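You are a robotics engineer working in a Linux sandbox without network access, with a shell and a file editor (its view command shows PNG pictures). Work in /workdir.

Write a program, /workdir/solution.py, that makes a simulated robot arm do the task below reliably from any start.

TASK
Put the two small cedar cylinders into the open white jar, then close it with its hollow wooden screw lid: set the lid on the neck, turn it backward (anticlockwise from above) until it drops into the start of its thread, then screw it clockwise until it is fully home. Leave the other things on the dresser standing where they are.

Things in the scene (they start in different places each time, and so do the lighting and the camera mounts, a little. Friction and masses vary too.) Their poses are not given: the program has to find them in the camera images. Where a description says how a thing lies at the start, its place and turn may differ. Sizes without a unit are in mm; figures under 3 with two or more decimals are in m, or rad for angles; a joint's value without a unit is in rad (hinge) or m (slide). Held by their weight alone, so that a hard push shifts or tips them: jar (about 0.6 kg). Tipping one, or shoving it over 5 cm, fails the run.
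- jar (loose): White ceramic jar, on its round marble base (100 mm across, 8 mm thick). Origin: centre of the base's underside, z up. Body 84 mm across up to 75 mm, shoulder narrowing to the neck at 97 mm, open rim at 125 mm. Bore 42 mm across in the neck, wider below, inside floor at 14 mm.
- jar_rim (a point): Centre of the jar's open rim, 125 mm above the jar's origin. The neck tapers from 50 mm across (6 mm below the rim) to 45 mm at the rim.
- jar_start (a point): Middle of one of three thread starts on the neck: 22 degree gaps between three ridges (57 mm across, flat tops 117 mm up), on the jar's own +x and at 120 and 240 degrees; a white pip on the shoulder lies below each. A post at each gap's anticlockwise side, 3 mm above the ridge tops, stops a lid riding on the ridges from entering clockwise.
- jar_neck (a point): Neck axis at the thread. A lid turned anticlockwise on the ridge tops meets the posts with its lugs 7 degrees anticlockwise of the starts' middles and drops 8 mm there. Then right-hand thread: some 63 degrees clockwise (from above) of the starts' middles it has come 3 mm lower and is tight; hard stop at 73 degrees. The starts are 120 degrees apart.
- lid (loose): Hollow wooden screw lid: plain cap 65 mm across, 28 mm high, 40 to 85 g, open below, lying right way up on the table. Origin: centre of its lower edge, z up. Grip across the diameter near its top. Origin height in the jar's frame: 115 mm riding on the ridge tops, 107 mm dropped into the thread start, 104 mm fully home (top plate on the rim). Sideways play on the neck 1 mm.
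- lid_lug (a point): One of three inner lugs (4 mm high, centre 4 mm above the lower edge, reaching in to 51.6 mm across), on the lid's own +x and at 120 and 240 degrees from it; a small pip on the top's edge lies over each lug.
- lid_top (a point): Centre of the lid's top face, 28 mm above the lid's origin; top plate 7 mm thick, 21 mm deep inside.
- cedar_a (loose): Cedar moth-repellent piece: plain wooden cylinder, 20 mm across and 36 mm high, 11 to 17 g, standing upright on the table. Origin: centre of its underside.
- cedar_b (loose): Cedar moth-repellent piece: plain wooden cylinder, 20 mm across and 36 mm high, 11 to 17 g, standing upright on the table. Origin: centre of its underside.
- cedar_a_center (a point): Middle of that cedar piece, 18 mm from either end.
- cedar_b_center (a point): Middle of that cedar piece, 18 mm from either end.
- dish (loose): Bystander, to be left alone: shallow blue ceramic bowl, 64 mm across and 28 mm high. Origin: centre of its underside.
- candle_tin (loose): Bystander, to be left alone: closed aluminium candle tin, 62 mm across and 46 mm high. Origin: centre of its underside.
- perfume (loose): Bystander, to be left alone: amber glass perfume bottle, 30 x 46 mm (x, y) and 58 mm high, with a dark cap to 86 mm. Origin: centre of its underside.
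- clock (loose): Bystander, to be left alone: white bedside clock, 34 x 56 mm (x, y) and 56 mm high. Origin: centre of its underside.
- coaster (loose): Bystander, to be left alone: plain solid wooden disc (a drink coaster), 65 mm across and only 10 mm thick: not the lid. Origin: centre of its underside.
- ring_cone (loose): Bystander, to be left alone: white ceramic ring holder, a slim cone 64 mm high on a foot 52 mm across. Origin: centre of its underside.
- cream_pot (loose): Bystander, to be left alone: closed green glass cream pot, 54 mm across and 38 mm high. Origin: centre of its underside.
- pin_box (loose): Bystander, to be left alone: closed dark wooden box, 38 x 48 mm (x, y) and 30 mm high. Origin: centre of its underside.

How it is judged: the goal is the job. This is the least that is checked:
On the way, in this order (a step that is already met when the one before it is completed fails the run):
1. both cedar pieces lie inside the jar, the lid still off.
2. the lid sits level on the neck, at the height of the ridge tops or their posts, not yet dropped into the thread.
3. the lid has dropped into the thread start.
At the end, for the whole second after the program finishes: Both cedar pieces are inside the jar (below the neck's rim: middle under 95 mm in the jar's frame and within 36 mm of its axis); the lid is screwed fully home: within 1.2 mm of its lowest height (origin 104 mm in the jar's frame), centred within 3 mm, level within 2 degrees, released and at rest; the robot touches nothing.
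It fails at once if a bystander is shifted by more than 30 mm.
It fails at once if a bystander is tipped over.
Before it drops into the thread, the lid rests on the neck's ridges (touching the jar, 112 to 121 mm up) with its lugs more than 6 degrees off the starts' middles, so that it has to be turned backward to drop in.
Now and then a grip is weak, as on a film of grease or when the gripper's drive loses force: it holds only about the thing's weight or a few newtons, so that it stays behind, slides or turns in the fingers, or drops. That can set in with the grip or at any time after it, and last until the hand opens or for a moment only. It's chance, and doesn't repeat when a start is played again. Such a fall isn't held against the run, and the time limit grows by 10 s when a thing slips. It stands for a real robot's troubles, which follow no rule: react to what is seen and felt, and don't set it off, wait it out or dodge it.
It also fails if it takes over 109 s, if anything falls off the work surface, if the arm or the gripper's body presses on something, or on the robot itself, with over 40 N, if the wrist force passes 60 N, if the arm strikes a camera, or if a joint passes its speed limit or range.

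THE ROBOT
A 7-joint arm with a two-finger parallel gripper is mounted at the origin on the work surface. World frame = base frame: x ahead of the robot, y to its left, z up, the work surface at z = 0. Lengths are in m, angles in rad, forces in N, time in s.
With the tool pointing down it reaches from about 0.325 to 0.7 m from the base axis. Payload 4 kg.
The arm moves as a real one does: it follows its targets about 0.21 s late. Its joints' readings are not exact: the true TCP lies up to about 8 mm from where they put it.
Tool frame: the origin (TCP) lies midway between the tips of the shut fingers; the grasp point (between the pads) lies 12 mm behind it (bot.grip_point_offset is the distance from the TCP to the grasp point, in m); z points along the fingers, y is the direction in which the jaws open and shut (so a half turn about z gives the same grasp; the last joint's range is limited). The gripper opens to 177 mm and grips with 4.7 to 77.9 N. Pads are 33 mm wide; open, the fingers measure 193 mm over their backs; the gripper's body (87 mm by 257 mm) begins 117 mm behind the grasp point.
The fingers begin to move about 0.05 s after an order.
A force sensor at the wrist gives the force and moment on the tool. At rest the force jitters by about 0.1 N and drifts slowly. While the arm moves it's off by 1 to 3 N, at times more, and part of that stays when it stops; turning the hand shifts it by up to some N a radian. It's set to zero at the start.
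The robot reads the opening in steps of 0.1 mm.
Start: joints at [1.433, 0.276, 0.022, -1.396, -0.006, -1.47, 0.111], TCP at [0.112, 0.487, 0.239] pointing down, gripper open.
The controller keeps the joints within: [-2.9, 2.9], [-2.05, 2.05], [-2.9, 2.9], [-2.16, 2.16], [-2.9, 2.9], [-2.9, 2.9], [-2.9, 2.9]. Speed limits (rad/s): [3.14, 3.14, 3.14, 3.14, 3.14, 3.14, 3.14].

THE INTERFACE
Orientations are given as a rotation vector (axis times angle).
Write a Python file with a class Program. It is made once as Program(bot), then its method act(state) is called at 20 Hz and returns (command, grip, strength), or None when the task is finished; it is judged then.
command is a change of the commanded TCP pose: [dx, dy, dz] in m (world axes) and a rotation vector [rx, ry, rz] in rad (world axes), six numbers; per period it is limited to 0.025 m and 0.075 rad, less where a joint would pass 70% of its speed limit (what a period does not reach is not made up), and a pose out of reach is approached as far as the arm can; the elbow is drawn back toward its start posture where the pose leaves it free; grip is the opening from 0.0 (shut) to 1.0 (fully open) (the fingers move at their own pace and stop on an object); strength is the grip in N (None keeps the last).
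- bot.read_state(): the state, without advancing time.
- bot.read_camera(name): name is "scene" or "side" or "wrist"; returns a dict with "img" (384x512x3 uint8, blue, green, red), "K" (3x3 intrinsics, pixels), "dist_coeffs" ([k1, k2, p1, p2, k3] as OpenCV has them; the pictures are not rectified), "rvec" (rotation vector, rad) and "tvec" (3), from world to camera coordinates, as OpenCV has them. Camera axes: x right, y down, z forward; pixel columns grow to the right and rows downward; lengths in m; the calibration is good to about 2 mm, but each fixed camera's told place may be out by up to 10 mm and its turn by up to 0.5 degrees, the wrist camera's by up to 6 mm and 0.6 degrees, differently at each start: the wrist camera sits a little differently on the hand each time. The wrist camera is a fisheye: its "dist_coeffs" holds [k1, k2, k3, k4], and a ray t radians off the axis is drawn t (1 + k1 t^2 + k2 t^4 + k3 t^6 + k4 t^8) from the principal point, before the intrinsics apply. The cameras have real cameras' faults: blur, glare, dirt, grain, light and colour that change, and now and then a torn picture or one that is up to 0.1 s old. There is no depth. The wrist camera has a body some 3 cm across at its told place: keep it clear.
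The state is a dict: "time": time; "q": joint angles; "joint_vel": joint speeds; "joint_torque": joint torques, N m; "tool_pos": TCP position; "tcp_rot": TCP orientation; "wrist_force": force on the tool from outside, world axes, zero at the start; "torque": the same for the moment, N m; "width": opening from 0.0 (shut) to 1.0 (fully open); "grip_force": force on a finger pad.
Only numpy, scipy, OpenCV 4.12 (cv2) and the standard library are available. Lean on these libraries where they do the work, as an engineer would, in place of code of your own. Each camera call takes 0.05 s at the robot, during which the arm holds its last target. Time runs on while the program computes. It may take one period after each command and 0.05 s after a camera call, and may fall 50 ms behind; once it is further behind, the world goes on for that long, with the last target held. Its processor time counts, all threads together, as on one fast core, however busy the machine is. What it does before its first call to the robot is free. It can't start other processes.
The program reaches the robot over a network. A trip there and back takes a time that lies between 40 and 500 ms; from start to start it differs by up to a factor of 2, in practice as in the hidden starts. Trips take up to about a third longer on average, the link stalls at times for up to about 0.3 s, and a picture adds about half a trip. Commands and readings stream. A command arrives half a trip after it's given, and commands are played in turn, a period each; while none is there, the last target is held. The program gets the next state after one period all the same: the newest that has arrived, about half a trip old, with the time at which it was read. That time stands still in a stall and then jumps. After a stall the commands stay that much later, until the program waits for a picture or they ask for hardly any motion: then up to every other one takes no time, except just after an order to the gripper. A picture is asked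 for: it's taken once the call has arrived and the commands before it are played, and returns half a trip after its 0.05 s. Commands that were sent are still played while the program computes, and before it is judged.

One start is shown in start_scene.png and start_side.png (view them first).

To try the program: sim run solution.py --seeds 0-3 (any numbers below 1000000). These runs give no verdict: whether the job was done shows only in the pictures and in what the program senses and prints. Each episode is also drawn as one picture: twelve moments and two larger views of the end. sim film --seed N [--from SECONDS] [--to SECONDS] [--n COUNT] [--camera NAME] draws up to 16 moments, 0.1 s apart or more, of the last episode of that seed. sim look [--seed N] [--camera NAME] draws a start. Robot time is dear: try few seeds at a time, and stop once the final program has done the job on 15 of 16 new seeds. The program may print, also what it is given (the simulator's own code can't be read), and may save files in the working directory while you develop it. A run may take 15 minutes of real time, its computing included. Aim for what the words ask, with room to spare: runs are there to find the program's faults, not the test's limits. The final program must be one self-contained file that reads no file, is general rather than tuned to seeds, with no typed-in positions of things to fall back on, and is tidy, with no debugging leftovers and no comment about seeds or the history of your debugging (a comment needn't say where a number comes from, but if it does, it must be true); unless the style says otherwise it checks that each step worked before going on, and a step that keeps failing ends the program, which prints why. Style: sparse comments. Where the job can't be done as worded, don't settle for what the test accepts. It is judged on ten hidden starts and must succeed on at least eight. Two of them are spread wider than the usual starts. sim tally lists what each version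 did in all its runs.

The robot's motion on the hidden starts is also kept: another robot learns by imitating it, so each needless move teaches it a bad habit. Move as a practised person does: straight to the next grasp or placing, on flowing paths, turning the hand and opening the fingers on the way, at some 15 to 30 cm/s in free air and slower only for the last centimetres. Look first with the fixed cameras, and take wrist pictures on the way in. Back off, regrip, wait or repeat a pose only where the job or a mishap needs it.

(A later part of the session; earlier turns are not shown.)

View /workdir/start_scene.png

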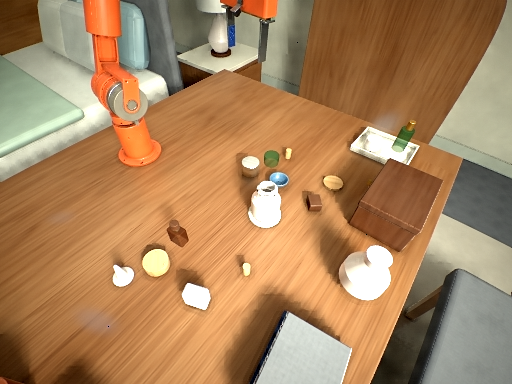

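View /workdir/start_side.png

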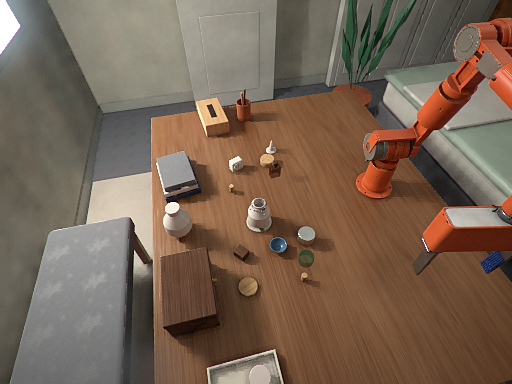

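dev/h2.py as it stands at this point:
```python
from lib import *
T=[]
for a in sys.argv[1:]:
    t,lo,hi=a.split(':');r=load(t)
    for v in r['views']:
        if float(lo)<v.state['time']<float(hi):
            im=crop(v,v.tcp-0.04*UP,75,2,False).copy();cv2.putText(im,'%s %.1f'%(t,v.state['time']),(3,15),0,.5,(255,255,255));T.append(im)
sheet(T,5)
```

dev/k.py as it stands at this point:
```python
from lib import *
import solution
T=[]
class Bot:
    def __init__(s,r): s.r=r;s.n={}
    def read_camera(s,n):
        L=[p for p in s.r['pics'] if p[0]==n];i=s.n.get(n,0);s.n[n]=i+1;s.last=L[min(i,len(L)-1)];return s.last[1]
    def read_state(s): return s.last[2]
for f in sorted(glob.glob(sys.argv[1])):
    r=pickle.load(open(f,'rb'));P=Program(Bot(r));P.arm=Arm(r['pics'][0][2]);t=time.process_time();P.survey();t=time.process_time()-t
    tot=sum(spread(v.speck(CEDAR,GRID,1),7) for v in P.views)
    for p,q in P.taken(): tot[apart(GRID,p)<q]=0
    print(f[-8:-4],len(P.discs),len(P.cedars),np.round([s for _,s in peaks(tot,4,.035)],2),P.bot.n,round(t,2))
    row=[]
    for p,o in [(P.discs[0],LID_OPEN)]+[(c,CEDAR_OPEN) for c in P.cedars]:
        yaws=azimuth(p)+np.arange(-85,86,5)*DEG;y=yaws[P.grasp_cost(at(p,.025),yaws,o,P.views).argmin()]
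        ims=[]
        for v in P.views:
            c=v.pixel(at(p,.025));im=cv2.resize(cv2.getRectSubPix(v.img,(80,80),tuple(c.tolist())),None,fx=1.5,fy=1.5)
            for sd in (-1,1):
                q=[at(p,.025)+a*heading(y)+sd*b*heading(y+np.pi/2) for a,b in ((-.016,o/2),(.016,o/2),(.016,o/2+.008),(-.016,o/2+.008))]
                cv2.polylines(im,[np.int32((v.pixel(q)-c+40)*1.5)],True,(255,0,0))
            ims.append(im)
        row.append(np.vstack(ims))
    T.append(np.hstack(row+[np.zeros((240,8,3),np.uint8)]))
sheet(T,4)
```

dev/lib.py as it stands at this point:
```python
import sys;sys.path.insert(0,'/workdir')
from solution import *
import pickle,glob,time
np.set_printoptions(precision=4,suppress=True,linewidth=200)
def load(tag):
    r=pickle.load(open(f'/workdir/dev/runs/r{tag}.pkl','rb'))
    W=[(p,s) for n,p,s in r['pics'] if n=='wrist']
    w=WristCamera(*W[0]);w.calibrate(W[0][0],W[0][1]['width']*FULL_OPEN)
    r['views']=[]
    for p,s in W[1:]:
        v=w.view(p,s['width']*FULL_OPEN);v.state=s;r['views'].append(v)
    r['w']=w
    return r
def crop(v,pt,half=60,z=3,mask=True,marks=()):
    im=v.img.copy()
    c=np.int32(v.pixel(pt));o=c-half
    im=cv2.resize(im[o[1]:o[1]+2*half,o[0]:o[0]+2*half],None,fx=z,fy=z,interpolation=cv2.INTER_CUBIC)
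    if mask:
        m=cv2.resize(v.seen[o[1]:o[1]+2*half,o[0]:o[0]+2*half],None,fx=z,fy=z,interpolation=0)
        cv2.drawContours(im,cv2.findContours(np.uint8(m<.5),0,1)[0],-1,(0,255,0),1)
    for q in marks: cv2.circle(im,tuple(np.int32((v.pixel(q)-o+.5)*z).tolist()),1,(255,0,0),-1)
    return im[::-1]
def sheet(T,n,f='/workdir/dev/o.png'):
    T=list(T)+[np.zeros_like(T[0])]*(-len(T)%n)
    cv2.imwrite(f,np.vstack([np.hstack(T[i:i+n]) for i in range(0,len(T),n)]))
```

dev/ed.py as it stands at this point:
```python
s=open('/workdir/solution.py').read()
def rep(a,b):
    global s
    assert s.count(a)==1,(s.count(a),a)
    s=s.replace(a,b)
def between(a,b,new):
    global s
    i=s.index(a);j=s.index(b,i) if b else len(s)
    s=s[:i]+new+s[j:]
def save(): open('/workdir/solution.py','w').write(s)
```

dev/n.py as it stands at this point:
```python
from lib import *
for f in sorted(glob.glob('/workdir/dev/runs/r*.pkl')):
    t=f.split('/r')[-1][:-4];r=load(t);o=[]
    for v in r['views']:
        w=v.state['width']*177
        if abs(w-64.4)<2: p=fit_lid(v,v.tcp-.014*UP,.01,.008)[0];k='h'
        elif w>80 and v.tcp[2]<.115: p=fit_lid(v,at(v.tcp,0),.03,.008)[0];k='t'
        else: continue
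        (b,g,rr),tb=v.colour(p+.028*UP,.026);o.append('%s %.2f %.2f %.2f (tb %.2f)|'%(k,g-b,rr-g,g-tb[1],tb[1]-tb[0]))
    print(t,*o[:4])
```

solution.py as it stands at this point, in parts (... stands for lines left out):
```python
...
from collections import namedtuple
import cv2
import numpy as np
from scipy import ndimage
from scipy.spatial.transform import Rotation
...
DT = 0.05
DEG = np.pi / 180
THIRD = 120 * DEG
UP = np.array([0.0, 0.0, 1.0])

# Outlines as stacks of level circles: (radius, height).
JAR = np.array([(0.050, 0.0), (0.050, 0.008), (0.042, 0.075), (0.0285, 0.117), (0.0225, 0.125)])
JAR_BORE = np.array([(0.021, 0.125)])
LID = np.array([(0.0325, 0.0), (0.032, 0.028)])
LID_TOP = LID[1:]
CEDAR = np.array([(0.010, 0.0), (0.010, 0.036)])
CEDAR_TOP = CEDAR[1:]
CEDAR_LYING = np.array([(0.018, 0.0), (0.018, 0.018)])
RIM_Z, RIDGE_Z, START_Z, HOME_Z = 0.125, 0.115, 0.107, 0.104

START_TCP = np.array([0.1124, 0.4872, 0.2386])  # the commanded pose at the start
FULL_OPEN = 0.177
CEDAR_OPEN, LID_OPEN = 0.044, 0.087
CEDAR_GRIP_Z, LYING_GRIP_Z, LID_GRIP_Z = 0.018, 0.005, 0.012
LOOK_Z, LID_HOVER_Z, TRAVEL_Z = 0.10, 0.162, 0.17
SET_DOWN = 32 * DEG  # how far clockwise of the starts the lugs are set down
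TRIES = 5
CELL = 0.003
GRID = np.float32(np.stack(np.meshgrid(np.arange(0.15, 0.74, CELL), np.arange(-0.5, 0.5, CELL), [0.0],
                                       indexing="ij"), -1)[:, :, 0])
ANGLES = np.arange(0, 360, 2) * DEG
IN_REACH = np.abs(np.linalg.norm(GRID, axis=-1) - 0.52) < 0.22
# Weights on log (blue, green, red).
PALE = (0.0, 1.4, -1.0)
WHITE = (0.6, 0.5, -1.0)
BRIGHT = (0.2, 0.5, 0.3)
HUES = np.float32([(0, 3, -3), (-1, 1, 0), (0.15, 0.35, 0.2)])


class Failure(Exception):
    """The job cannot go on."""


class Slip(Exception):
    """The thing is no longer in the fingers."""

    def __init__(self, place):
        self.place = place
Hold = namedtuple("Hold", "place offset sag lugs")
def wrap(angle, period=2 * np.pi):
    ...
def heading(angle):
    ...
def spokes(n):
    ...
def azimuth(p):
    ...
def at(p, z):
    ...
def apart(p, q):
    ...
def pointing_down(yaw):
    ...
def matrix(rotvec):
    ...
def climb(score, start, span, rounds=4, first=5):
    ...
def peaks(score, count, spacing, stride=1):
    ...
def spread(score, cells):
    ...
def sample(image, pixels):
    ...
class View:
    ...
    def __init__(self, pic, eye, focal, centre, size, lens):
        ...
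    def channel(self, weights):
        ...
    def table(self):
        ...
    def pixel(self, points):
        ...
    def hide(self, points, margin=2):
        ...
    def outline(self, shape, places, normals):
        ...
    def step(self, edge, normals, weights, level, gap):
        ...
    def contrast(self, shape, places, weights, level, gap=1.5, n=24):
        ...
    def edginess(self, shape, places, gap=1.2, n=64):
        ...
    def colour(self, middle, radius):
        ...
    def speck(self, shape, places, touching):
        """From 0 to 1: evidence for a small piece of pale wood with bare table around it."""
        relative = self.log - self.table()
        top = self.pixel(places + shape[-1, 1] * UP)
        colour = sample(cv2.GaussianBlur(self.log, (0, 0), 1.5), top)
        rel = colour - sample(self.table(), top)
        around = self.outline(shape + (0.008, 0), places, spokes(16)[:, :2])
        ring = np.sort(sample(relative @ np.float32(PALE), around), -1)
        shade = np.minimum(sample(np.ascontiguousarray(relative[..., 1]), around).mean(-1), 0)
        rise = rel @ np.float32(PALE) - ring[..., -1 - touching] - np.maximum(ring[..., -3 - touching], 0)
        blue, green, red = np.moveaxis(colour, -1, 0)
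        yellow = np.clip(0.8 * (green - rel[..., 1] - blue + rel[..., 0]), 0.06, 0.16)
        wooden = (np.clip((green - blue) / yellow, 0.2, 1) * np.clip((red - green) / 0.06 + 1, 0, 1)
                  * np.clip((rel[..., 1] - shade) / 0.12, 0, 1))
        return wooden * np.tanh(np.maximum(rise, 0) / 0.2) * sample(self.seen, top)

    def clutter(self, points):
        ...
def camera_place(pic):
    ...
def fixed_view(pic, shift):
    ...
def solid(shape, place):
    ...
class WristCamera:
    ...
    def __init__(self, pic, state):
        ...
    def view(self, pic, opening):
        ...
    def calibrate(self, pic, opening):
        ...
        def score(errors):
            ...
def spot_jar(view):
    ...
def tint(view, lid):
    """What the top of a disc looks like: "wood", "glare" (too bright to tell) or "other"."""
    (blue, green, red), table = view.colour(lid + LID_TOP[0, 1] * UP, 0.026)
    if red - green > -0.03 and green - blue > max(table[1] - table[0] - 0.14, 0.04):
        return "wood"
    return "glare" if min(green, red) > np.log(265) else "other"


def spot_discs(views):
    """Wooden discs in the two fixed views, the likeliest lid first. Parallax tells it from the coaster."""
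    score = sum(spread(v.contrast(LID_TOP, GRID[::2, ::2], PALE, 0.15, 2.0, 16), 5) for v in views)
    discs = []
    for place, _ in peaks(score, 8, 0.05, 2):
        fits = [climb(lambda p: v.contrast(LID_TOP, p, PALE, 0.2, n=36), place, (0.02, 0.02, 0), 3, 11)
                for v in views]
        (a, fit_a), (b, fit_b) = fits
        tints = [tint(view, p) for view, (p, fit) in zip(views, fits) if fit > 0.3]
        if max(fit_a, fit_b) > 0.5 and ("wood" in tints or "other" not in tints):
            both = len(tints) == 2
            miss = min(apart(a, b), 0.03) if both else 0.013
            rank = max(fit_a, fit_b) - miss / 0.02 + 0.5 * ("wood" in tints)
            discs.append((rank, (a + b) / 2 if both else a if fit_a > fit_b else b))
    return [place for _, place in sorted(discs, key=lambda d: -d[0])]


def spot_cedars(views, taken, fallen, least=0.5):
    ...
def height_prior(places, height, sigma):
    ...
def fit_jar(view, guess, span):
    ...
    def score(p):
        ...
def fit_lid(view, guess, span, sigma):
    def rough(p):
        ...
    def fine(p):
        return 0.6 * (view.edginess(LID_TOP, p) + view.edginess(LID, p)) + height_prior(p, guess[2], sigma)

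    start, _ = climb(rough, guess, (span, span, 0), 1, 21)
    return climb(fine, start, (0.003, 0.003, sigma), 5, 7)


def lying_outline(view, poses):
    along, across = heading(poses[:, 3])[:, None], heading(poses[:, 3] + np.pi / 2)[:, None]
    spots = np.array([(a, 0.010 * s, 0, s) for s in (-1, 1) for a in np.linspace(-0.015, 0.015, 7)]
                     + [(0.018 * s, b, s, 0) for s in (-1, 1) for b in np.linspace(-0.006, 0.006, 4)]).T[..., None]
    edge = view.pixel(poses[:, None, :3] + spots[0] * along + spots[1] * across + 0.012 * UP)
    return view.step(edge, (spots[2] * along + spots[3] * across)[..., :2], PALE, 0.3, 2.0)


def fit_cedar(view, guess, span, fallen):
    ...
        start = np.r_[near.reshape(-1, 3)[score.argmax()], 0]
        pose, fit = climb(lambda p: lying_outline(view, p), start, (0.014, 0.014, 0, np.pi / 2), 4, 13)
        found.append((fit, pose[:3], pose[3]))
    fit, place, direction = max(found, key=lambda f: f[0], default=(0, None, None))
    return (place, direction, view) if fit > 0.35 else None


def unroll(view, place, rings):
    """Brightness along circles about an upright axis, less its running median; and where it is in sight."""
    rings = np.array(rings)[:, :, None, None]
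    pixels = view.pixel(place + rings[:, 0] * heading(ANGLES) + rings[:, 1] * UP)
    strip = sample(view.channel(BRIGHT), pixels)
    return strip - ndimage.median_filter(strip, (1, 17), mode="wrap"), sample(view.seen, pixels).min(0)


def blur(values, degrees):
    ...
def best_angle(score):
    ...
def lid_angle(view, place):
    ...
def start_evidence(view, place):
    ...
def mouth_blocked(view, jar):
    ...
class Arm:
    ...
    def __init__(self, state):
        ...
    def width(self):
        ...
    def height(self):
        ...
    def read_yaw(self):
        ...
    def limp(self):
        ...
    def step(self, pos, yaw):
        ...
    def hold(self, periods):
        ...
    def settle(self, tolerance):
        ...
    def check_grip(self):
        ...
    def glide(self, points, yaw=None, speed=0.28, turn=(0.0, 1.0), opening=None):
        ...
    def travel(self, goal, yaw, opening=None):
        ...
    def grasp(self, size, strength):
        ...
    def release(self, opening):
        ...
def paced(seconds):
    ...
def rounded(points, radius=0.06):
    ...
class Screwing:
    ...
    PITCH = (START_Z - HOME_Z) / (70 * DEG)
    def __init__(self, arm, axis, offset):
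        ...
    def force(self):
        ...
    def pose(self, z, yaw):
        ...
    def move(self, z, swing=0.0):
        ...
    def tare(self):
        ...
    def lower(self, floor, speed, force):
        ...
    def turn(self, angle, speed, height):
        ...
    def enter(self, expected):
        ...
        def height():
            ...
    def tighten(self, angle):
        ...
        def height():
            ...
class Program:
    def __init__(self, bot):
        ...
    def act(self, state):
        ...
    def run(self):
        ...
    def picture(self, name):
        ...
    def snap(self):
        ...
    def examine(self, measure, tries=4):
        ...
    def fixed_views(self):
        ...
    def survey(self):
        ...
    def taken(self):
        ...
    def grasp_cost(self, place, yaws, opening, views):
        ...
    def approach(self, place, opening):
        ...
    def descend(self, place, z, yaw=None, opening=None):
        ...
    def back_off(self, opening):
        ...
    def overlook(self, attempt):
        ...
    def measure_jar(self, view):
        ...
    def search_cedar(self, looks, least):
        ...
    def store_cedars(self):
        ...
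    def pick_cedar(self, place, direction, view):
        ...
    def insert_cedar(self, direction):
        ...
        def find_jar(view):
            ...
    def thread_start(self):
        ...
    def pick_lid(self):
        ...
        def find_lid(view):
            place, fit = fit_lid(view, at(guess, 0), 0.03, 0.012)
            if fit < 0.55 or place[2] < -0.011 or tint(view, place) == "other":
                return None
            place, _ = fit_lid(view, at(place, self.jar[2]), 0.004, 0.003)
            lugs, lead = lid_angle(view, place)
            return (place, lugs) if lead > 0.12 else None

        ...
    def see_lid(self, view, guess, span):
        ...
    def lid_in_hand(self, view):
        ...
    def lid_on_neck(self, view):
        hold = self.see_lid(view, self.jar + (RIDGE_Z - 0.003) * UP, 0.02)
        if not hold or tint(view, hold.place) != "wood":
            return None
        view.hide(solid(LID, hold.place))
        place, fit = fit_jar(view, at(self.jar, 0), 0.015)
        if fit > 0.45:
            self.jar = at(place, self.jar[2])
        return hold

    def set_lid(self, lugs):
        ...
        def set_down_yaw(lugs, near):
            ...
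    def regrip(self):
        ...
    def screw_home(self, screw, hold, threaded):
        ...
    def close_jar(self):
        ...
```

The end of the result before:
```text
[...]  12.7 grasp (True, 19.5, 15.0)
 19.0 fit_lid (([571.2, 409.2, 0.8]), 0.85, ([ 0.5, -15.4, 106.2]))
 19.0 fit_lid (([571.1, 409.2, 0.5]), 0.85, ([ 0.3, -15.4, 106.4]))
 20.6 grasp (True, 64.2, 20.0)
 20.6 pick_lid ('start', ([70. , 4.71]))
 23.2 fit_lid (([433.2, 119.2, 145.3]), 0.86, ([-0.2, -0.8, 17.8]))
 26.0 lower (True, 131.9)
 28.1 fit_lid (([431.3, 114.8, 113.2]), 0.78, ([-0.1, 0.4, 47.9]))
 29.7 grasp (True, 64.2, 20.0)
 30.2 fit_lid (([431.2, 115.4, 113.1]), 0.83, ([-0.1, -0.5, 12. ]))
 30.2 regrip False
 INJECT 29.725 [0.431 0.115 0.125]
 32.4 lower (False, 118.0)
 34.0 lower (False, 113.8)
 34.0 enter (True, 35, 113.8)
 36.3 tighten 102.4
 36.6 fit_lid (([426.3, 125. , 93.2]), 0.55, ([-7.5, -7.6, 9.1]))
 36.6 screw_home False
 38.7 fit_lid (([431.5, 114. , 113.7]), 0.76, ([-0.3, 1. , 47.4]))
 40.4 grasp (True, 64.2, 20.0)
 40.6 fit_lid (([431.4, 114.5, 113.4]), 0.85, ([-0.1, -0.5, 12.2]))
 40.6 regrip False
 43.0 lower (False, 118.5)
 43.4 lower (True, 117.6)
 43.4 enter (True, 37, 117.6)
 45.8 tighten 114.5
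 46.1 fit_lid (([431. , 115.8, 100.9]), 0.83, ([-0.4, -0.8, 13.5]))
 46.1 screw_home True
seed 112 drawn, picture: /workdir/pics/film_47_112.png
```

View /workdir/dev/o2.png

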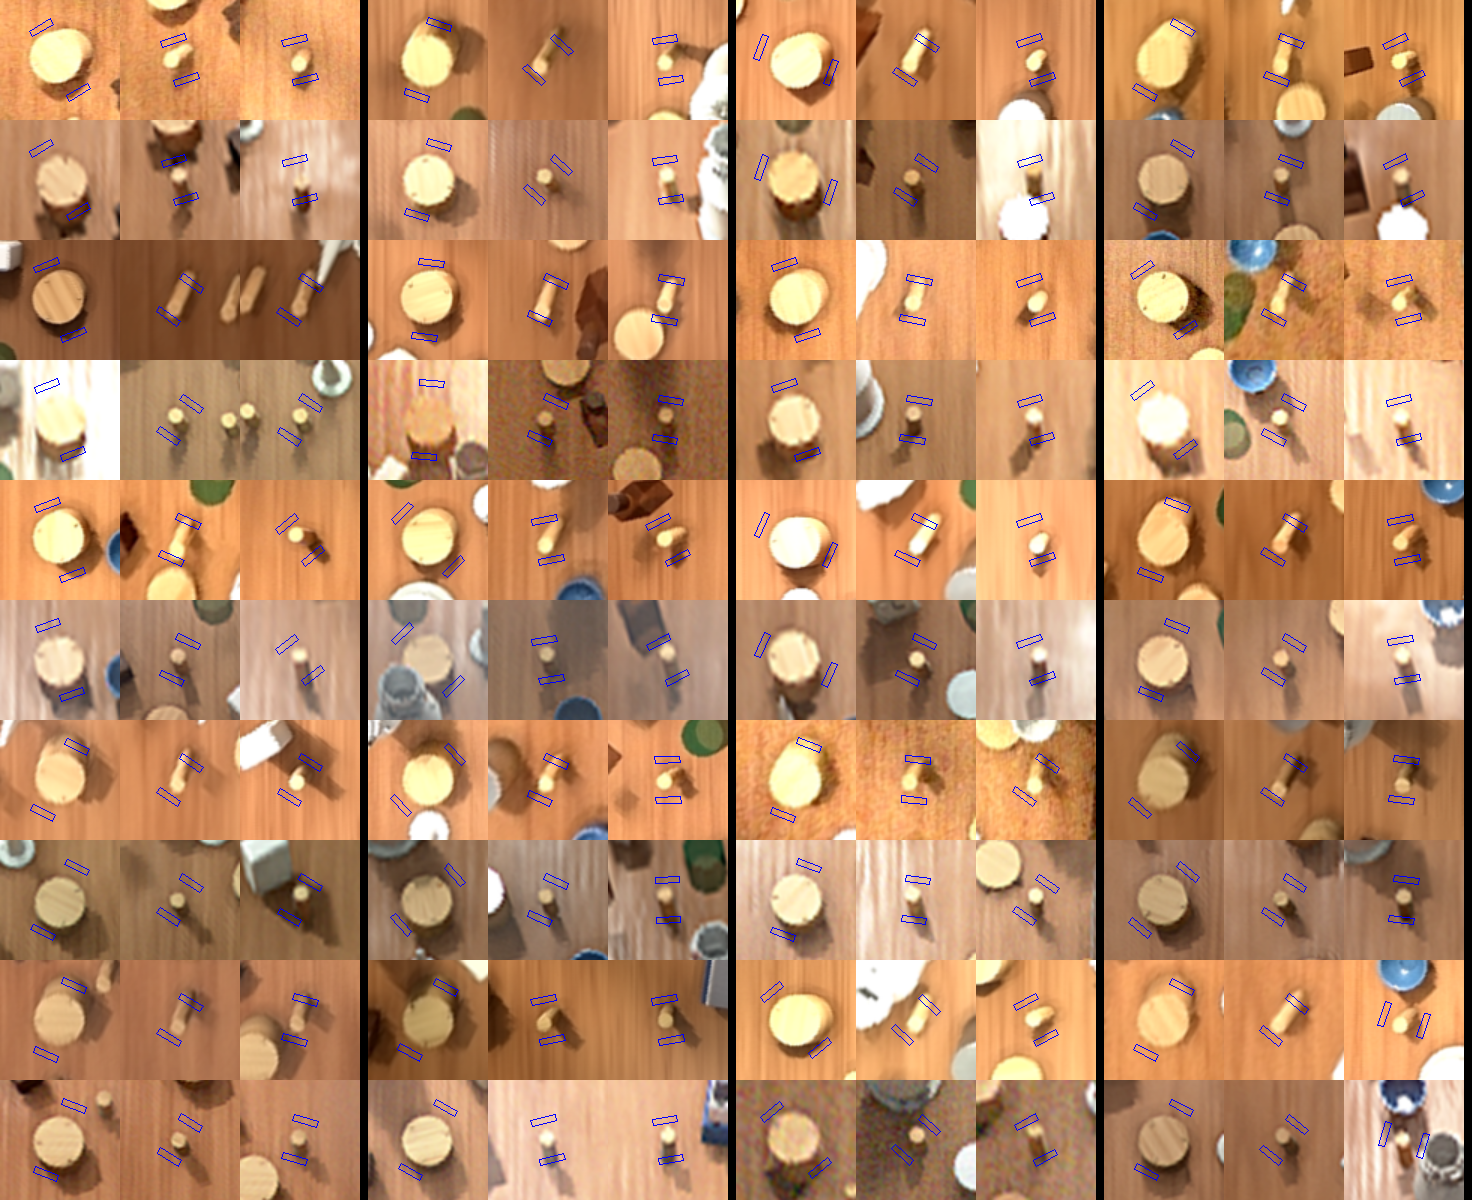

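```bash
cd /workdir; python3 dev/h2.py 110h:3:3.5 110h:6:7 105c:31:35.5 105c:54:55; cp dev/o.png dev/o2.png; python3 dev/k.py 'dev/runs/r11[01]*.pkl'; cat > dev/p.py <<'E'
from lib import *
r=load('110h');V=[fixed_view(p,0) for n,p,s in r['pics'] if n!='wrist'][:2]
a=np.hstack([v.img[100:600,70:380][::-1] for v in V]+[cv2.cvtColor(np.uint8(255*cv2.resize(v.speck(CEDAR,GRID,1).T,None,fx=1.5,fy=1.5))[::-1],8) for v in V])
cv2.imwrite('/workdir/dev/o3.png',a)
E
python3 dev/p.py; sim film --seed 111 --from 7.6 --to 8.8 --n 8 --camera wrist
```

View /workdir/dev/o2.png

View /workdir/dev/o3.png

View /workdir/pics/film_46_111.png

```text
110h 3 2 [1.71 0.49 0.29 0.24] {'wrist': 1, 'scene': 1, 'side': 1} 0.91
picture: /workdir/pics/part_4_111.png
Traceback (most recent call last):
  File "/workdir/dev/p.py", line 3, in <module>
    a=np.hstack([v.img[100:600,70:380][::-1] for v in V]+[cv2.cvtColor(np.uint8(255*cv2.resize(v.speck(CEDAR,GRID,1).T,None,fx=1.5,fy=1.5))[::-1],8) for v in V])
ValueError: all the input array dimensions except for the concatenation axis must match exactly, but along dimension 0, the array at index 0 has size 500 and the array at index 2 has size 501
```

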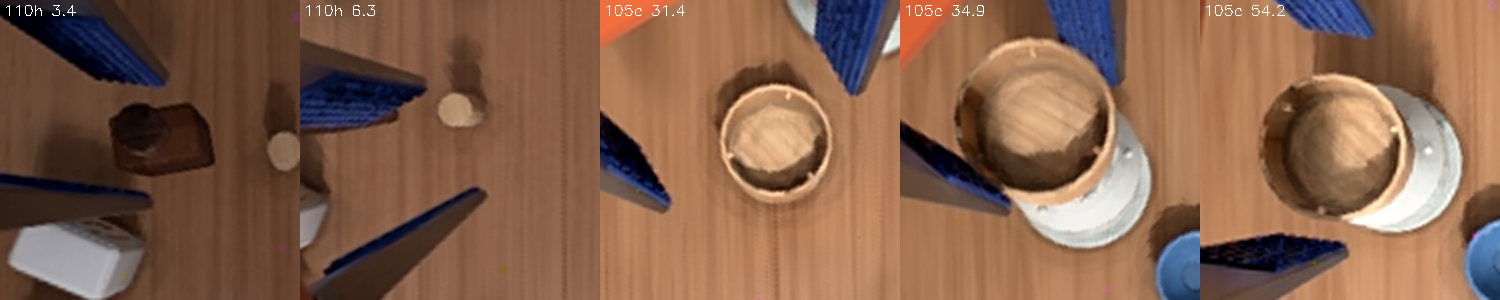

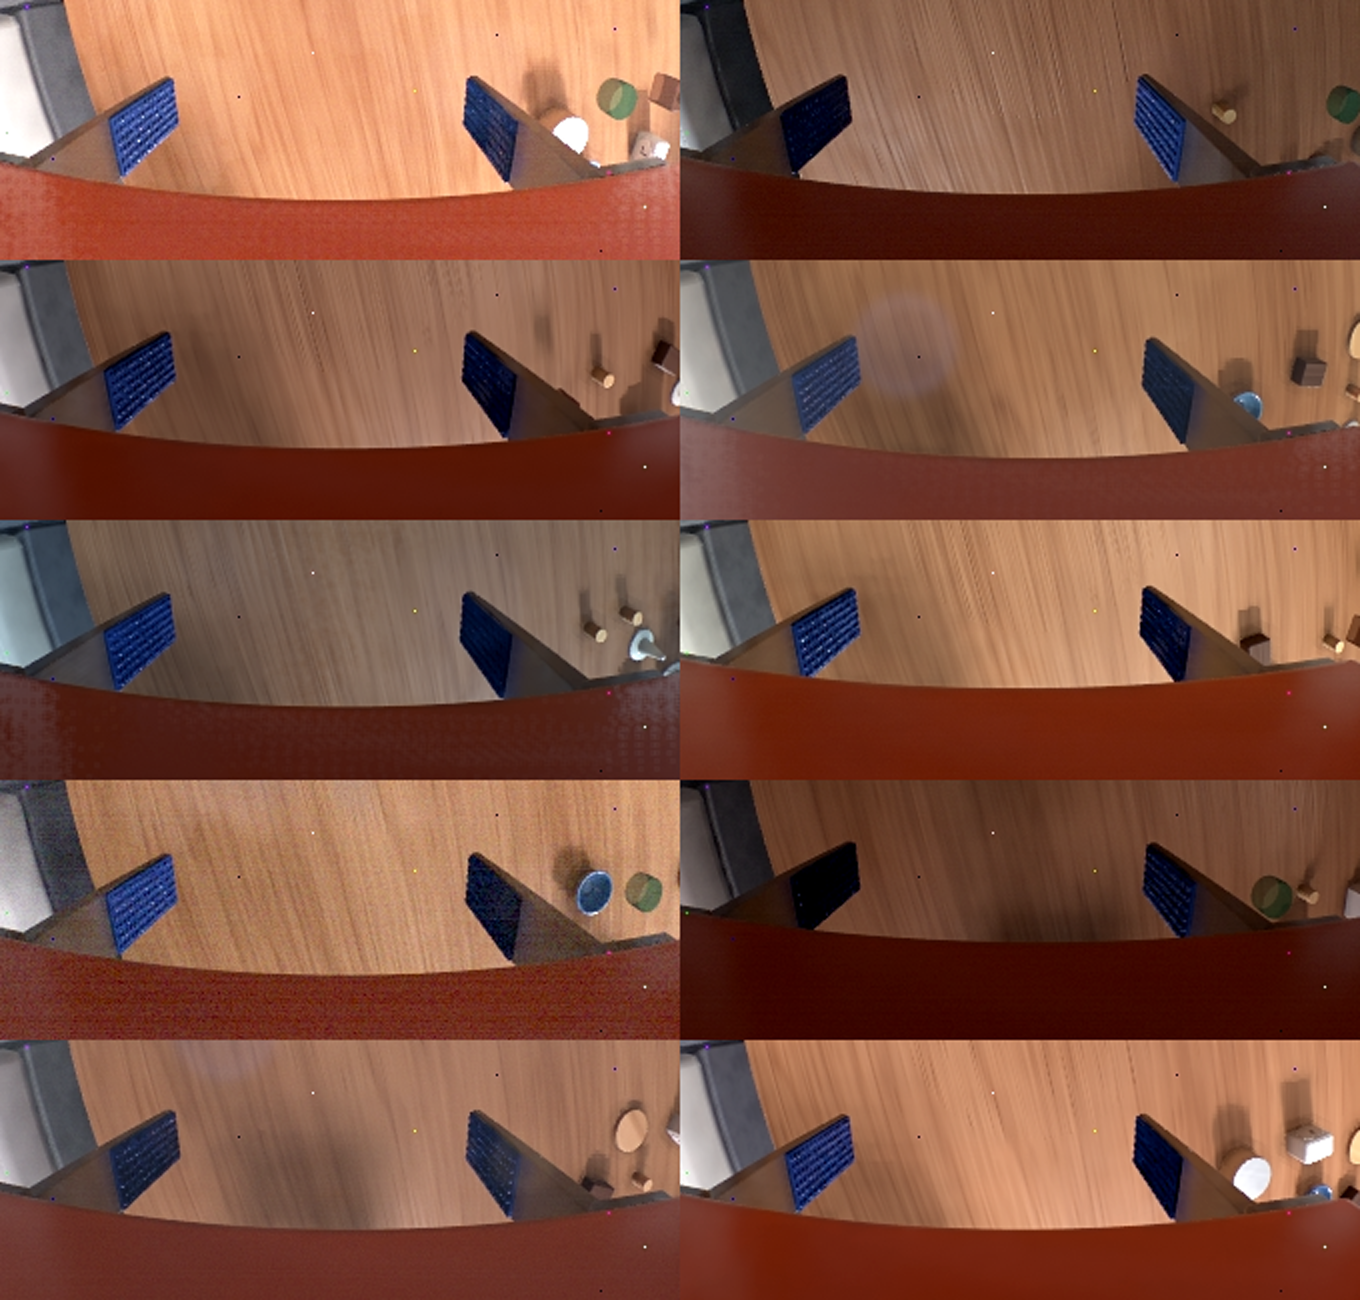

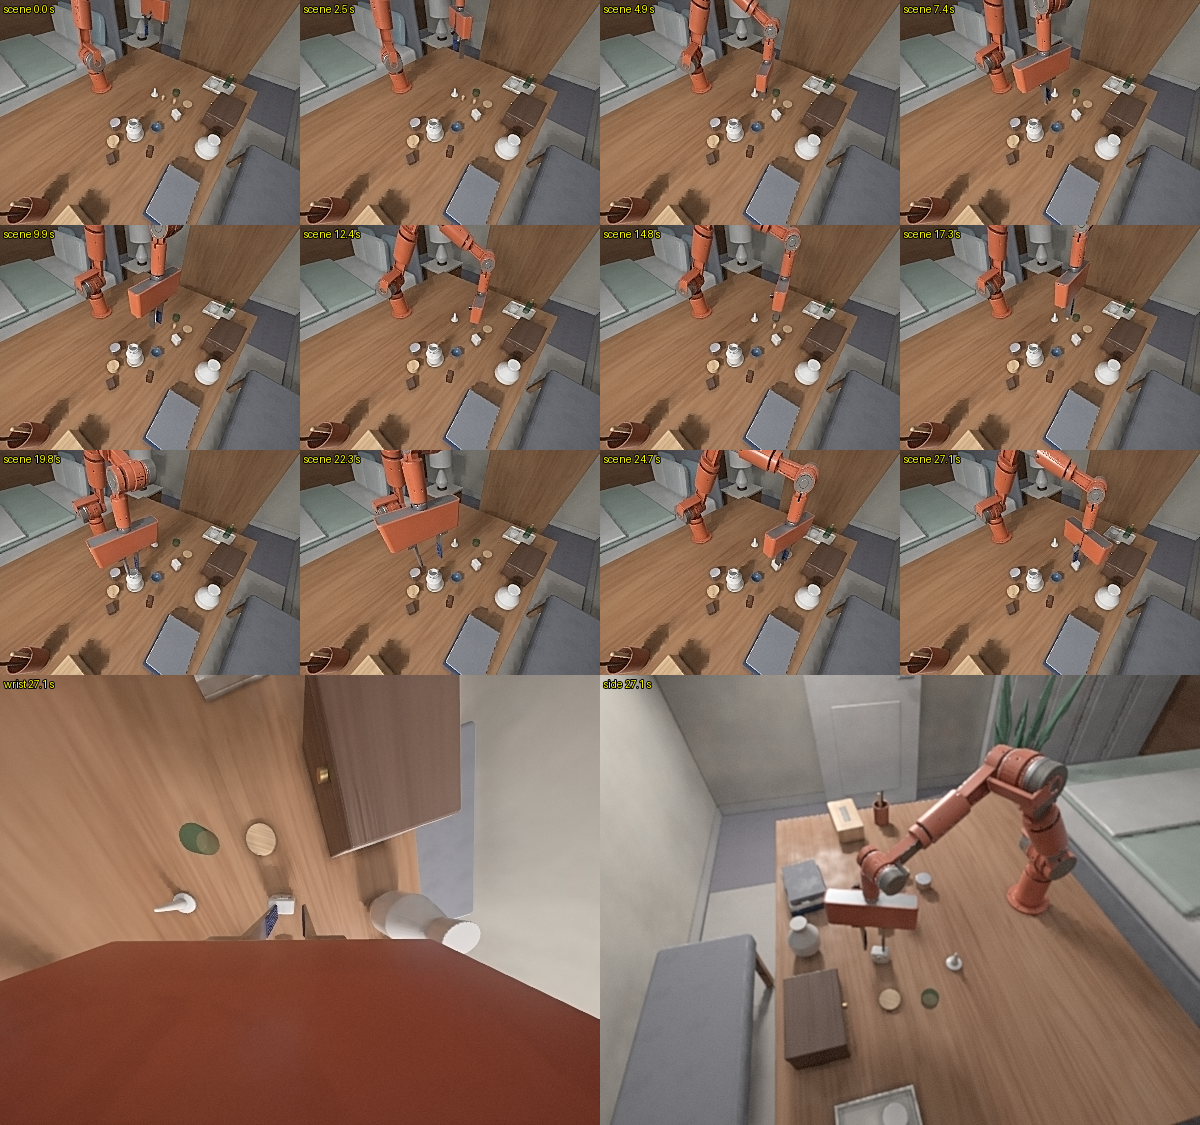

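```bash
cd /workdir/dev; python3 - <<'E'
from ed import *
between('        yellow = np.clip(0.8','        return wooden *','''        yellow = np.clip((rel[..., 1] - rel[..., 0] + 0.2) / 0.12, 0.5 * (green > GLARE), 1)
        wooden = yellow * np.clip((red - green) / 0.06 + 1, 0, 1) * np.clip((rel[..., 1] - shade) / 0.12, 0, 1)
''')
rep("        blue, green, red = np.moveaxis(colour, -1, 0)\n","        _, green, red = np.moveaxis(colour, -1, 0)\n")
rep("\n\nclass Failure","GLARE = np.log(265)\n\n\nclass Failure")
between('def tint','def spot_discs','''def tint(view, middle, radius=0.026):
    """What a level disc looks like: "wood", "glare" (too bright to tell) or "other"."""
    (blue, green, red), table = view.colour(middle, radius)
    if red - green > -0.03 and green - blue > max(table[1] - table[0] - 0.14, 0.04):
        return "wood"
    return "glare" if min(green, red) > GLARE else "other"


''')
rep("tint(view, p) for","tint(view, p + LID_HEIGHT) for")
rep('tint(view, place) == "other"','tint(view, place + LID_HEIGHT) == "other"')
rep('tint(view, hold.place)','tint(view, hold.place + LID_HEIGHT)')
rep("LID_TOP = LID[1:]\n","LID_TOP = LID[1:]\nLID_HEIGHT = LID[1, 1] * UP\n")
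between('def lying_outline','def unroll','''def lying_sides(view, poses):
    """Contrast of the two long sides and the two ends of a cedar piece lying at (x, y, z, direction)."""
    along, across = heading(poses[:, 3])[:, None], heading(poses[:, 3] + np.pi / 2)[:, None]
    middle, run = poses[:, None, :3] + 0.012 * UP, np.linspace(-1, 1, 7)[:, None]
    sides = [(s * across, 0.010, 0.015 * along) for s in (-1, 1)] + [(s * along, 0.018, 0.006 * across) for s in (-1, 1)]
    return np.array([view.step(view.pixel(middle + out * normal + run * half), normal[..., :2], PALE, 0.3, 2.0)
                     for normal, out, half in sides])


def fit_cedar(view, guess, span, fallen):
    """The cedar piece near guess: its place, its direction if it lies on its side, and the view. Or None."""
    near = guess + np.stack(np.meshgrid(*[np.arange(-span, span, 0.002)] * 2, [0.0]), -1)[:, :, 0]
    nearness = 1 - 0.3 * (apart(near, guess) / span) ** 2
    found = []
    score = view.speck(CEDAR, near, 1) * nearness
    if score.max() > 0.25:
        start = near.reshape(-1, 3)[score.argmax()]
        place, fit = climb(lambda p: view.contrast(CEDAR_TOP, p, PALE, 0.3, 2.0), start, (0.008, 0.008, 0), 4, 9)
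        if tint(view, place + 0.036 * UP, 0.008) != "other":
            found.append((fit, place, None))
    score = view.speck(CEDAR_LYING, near, 4) * nearness
    if fallen and score.max() > 0.25:
        start = np.r_[near.reshape(-1, 3)[score.argmax()], 0]
        pose, fit = climb(lambda p: lying_sides(view, p).mean(0), start, (0.014, 0.014, 0, np.pi / 2), 4, 13)
        if lying_sides(view, pose[None]).min() > 0.25 and tint(view, pose[:3] + 0.018 * UP, 0.008) == "wood":
            found.append((fit, pose[:3], pose[3]))
    fit, place, direction = max(found, key=lambda f: f[0], default=(0, None, None))
    return (place, direction, view) if fit > 0.5 else None


''')
save()
E
cd ..; cat > dev/q.py <<'E'
from lib import *
import solution
T=[]
_c=solution.climb;last=[]
def c2(*a,**k):
    r=_c(*a,**k);last.append(r[1]);return r
solution.climb=c2
for f in sorted(glob.glob('/workdir/dev/runs/r*.pkl')):
    t=f.split('/r')[-1][:-4];r=load(t)
    for v in r['views']:
        if v.tcp[2]>.125 and v.tcp[2]<.2: continue
        if abs(v.state['width']*177-64.4)<2: continue
        s=np.maximum(v.speck(CEDAR,GRID,1),v.speck(CEDAR_LYING,GRID,4));s[apart(GRID,v.eye)>.17]=0;s[apart(GRID,r['jar'])<.056]=0
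        for p,q in peaks(s,4,.04):
            if q<.25: break
            last.clear();o=fit_cedar(v,p,.035,True)
            marks=[] if not o else solid(CEDAR_TOP,o[0]) if o[1] is None else [o[0]+.012*UP+k*heading(o[1]) for k in np.linspace(-.018,.018,7)]
            im=crop(v,p+.02*UP,28,2,False,marks).copy();cv2.putText(im,'%.1f '%q+' '.join('%.2f'%x for x in last),(1,10),0,.33,(0,255,0) if o else (0,0,255));T.append((bool(o),im))
T.sort(key=lambda x:x[0]);print(len(T))
sheet([i for _,i in T],13)
E
python3 dev/q.py; sed -i 's/\[::-1\],8) for/[:500][::-1],8) for/' dev/p.py; python3 dev/p.py
```

View /workdir/dev/o.png

View /workdir/dev/o3.png

```text
312
```

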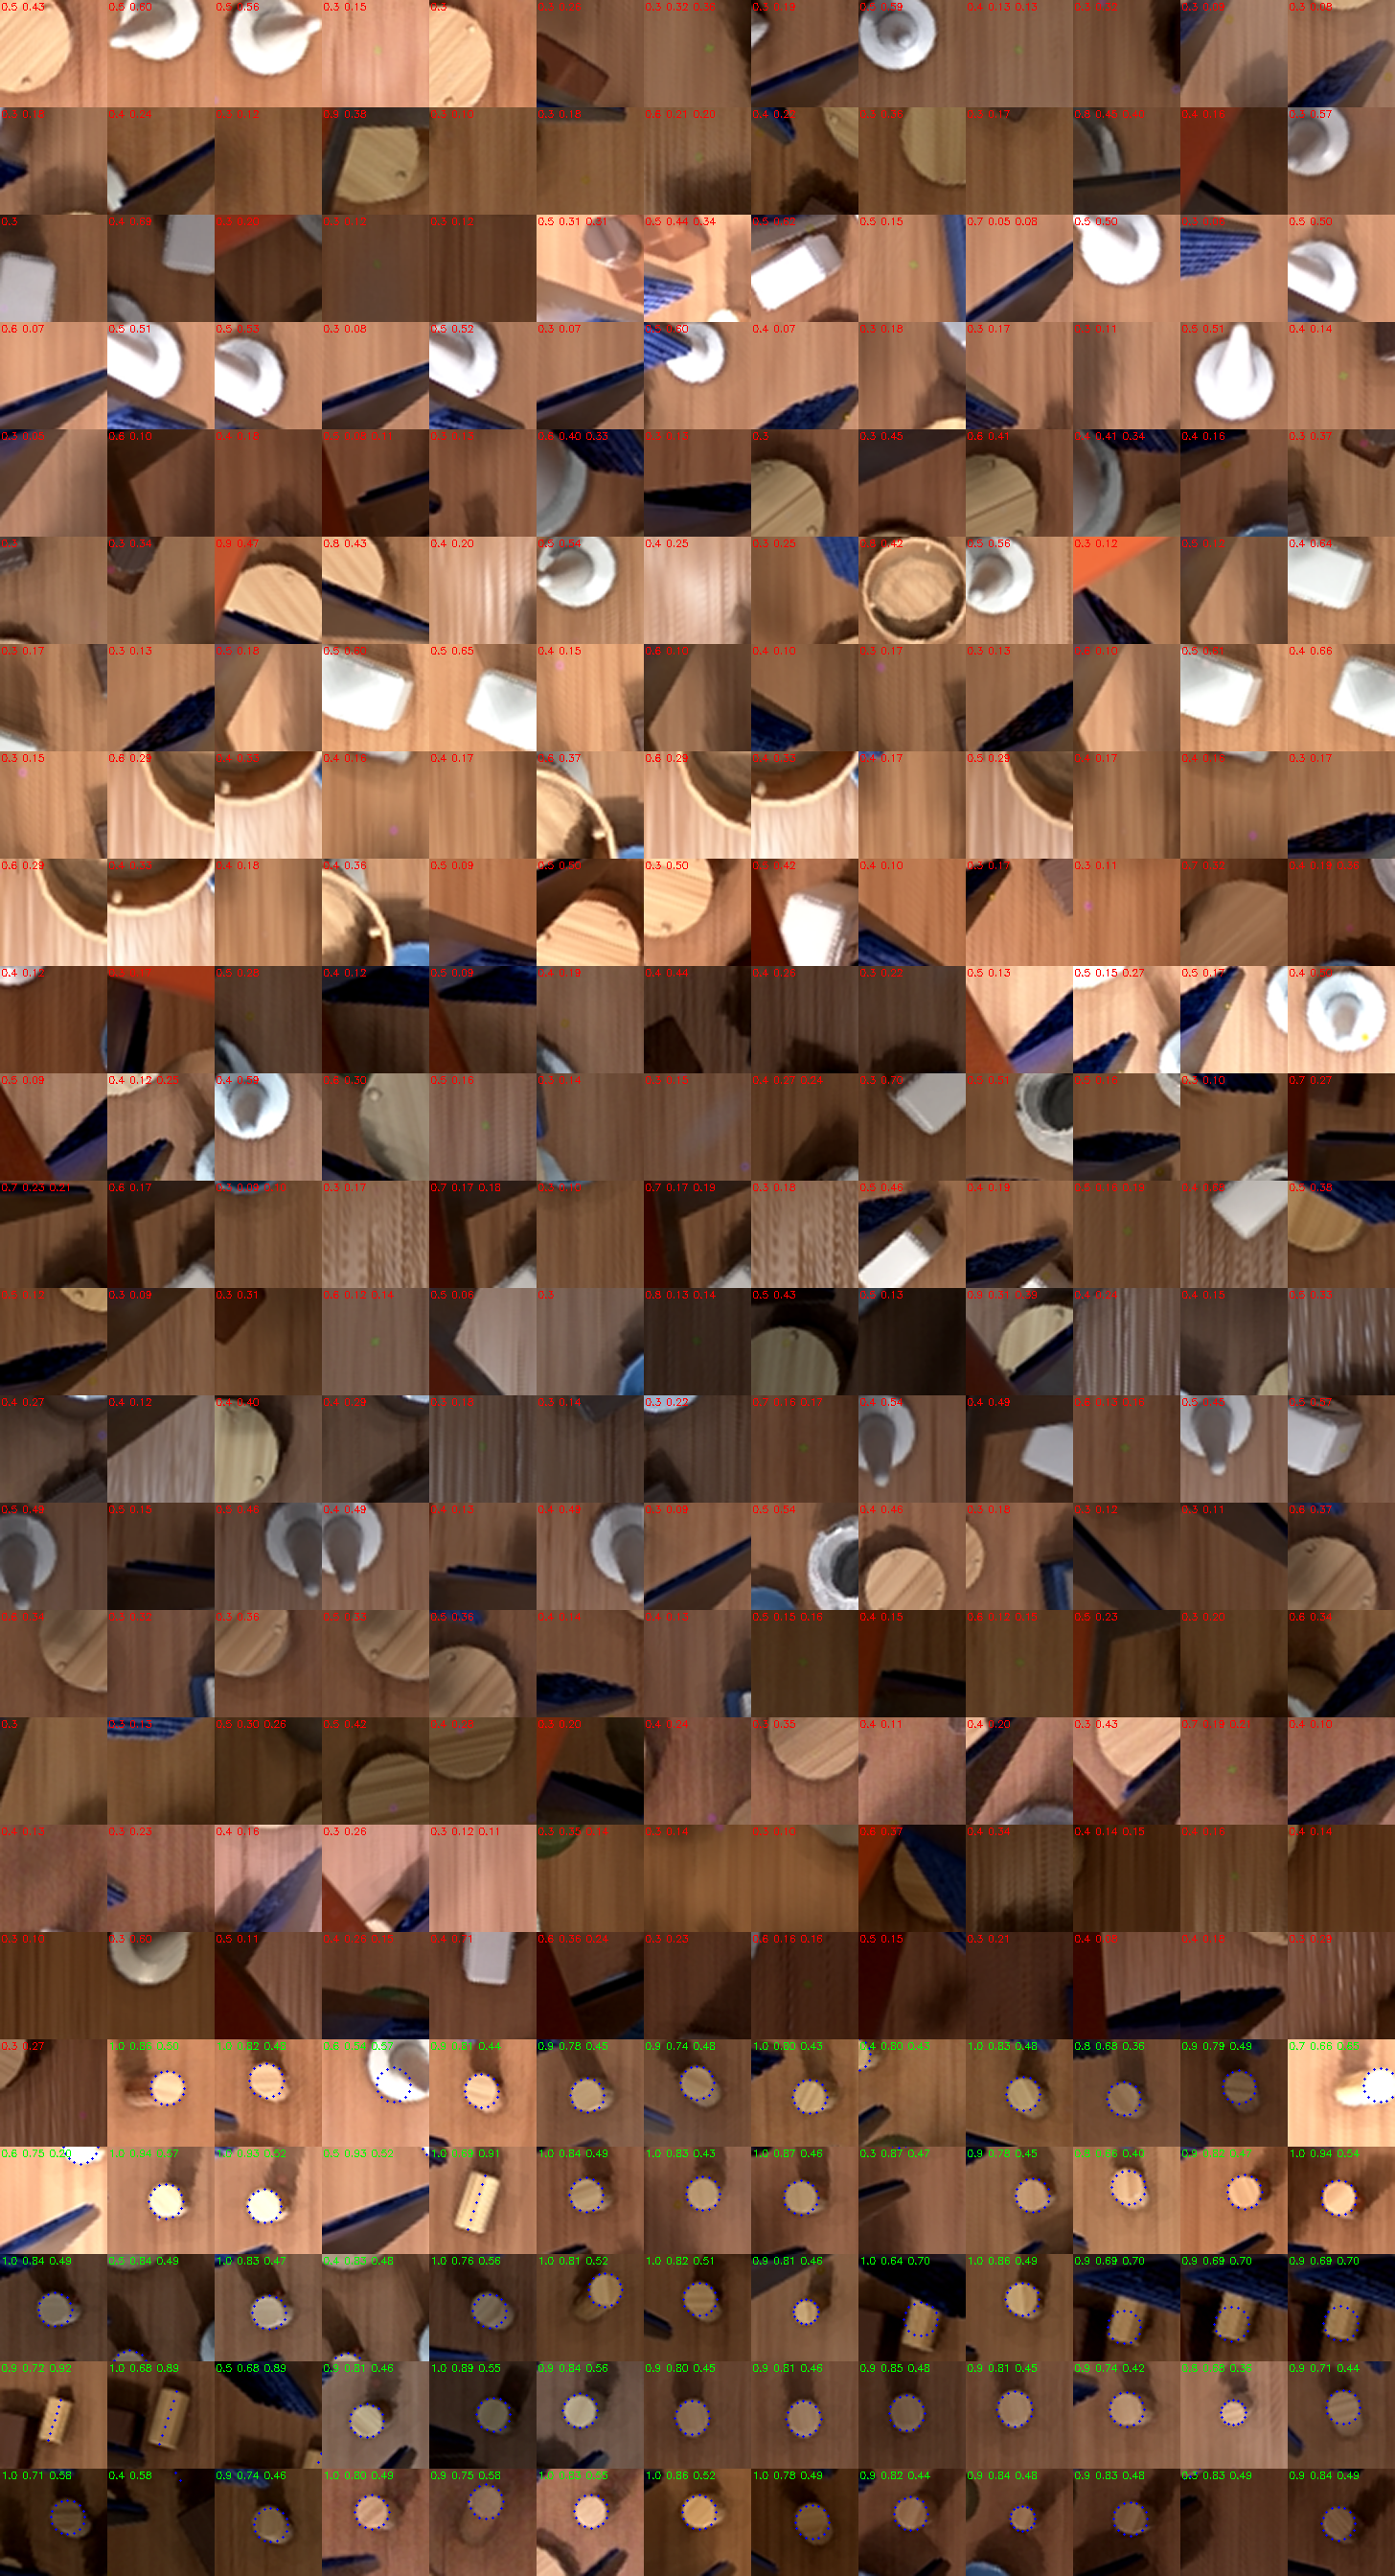

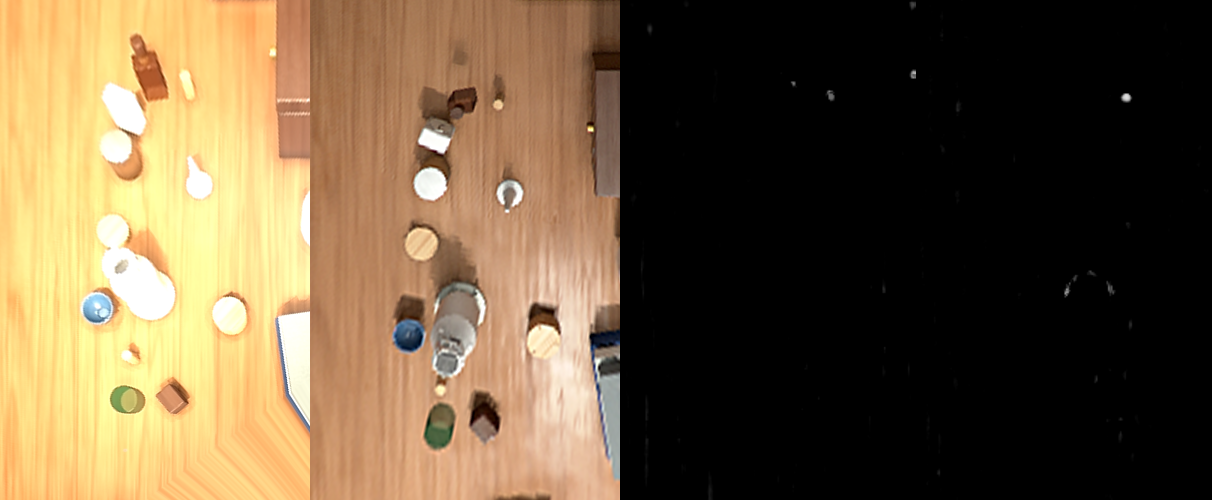

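```bash
cd /workdir; cat > dev/r.py <<'E'
from lib import *
A={}
for f in sorted(glob.glob('/workdir/dev/runs/r*.pkl')+glob.glob('/workdir/dev/data/s*.pkl')):
    r=pickle.load(open(f,'rb'))
    o=[(n[:2],round(s['time'],1),int(100*np.mean(p['img'][100:260,130:380,2]>250))) for n,p,s in r['pics']]
    o=[x for x in o if x[2]>25 or x[0]=='sc' and '110' in f]
    if o: print(f[-9:-4],o)
for t in ('105c','104b','110h','15','17','0','5'):
    r=load(t);o=[]
    for v in r['views']:
        w=v.state['width']*177
        if abs(w-64.4)<2: p=fit_lid(v,v.tcp-.014*UP,.01,.008)[0];k='h'
        elif w>80 and v.tcp[2]<.115: p=fit_lid(v,at(v.tcp,0),.03,.008)[0];k='t'
        else: continue
        n=spokes(36)[:,:2]
        a=sample(v.channel(BRIGHT),v.outline(np.array([(.0305,.028)]),p[None],n))-sample(v.channel(BRIGHT),v.outline(np.array([(.026,.028)]),p[None],n))
        o.append('%s %.2f %.2f|'%(k,np.median(a),np.percentile(a,70)))
    print(t,*o[:6])
E
python3 dev/r.py
```

```text
/s007 [('si', 0.5, 44), ('si', 1.4, 44)]
/s010 [('sc', 0.3, 51), ('sc', 1.3, 51)]
/s011 [('si', 0.5, 29)]
/s017 [('si', 0.5, 31), ('si', 1.4, 31)]
/s018 [('sc', 0.2, 27), ('sc', 1.1, 27)]
ns/r0 [('wr', 0.1, 89), ('wr', 8.1, 37), ('wr', 9.4, 45)]
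r103a [('sc', 0.6, 54), ('wr', 3.8, 69), ('sc', 8.8, 49), ('sc', 27.4, 51)]
r104b [('si', 0.9, 70), ('si', 26.5, 68)]
r105c [('wr', 26.6, 73)]
r106d [('sc', 0.6, 28)]
r108a [('sc', 21.9, 29)]
r109b [('sc', 0.4, 31), ('sc', 25.8, 32)]
r110h [('sc', 0.4, 86), ('sc', 13.3, 84), ('sc', 25.1, 83)]
ns/r5 [('si', 0.8, 44), ('si', 7.8, 39)]
105c t -0.06 -0.03| h 0.01 0.04| t 0.03 0.14| h 0.15 0.28| t -0.03 0.03| t -0.01 0.00|
104b t -0.09 -0.06| t -0.09 -0.04| h -0.00 0.05| h -0.07 -0.00|
110h t -0.03 0.02| t -0.03 0.01| h -0.04 -0.02| h -0.07 -0.02|
15 t -0.03 -0.02| h -0.00 0.01| h -0.07 -0.02|
17 t -0.11 -0.05| h -0.00 0.03| h -0.03 0.01|
0 t -0.07 -0.03| h -0.05 -0.03| h -0.05 -0.03|
5 t -0.08 -0.06| h -0.04 -0.01| h -0.03 -0.01| h -0.04 -0.02|
```

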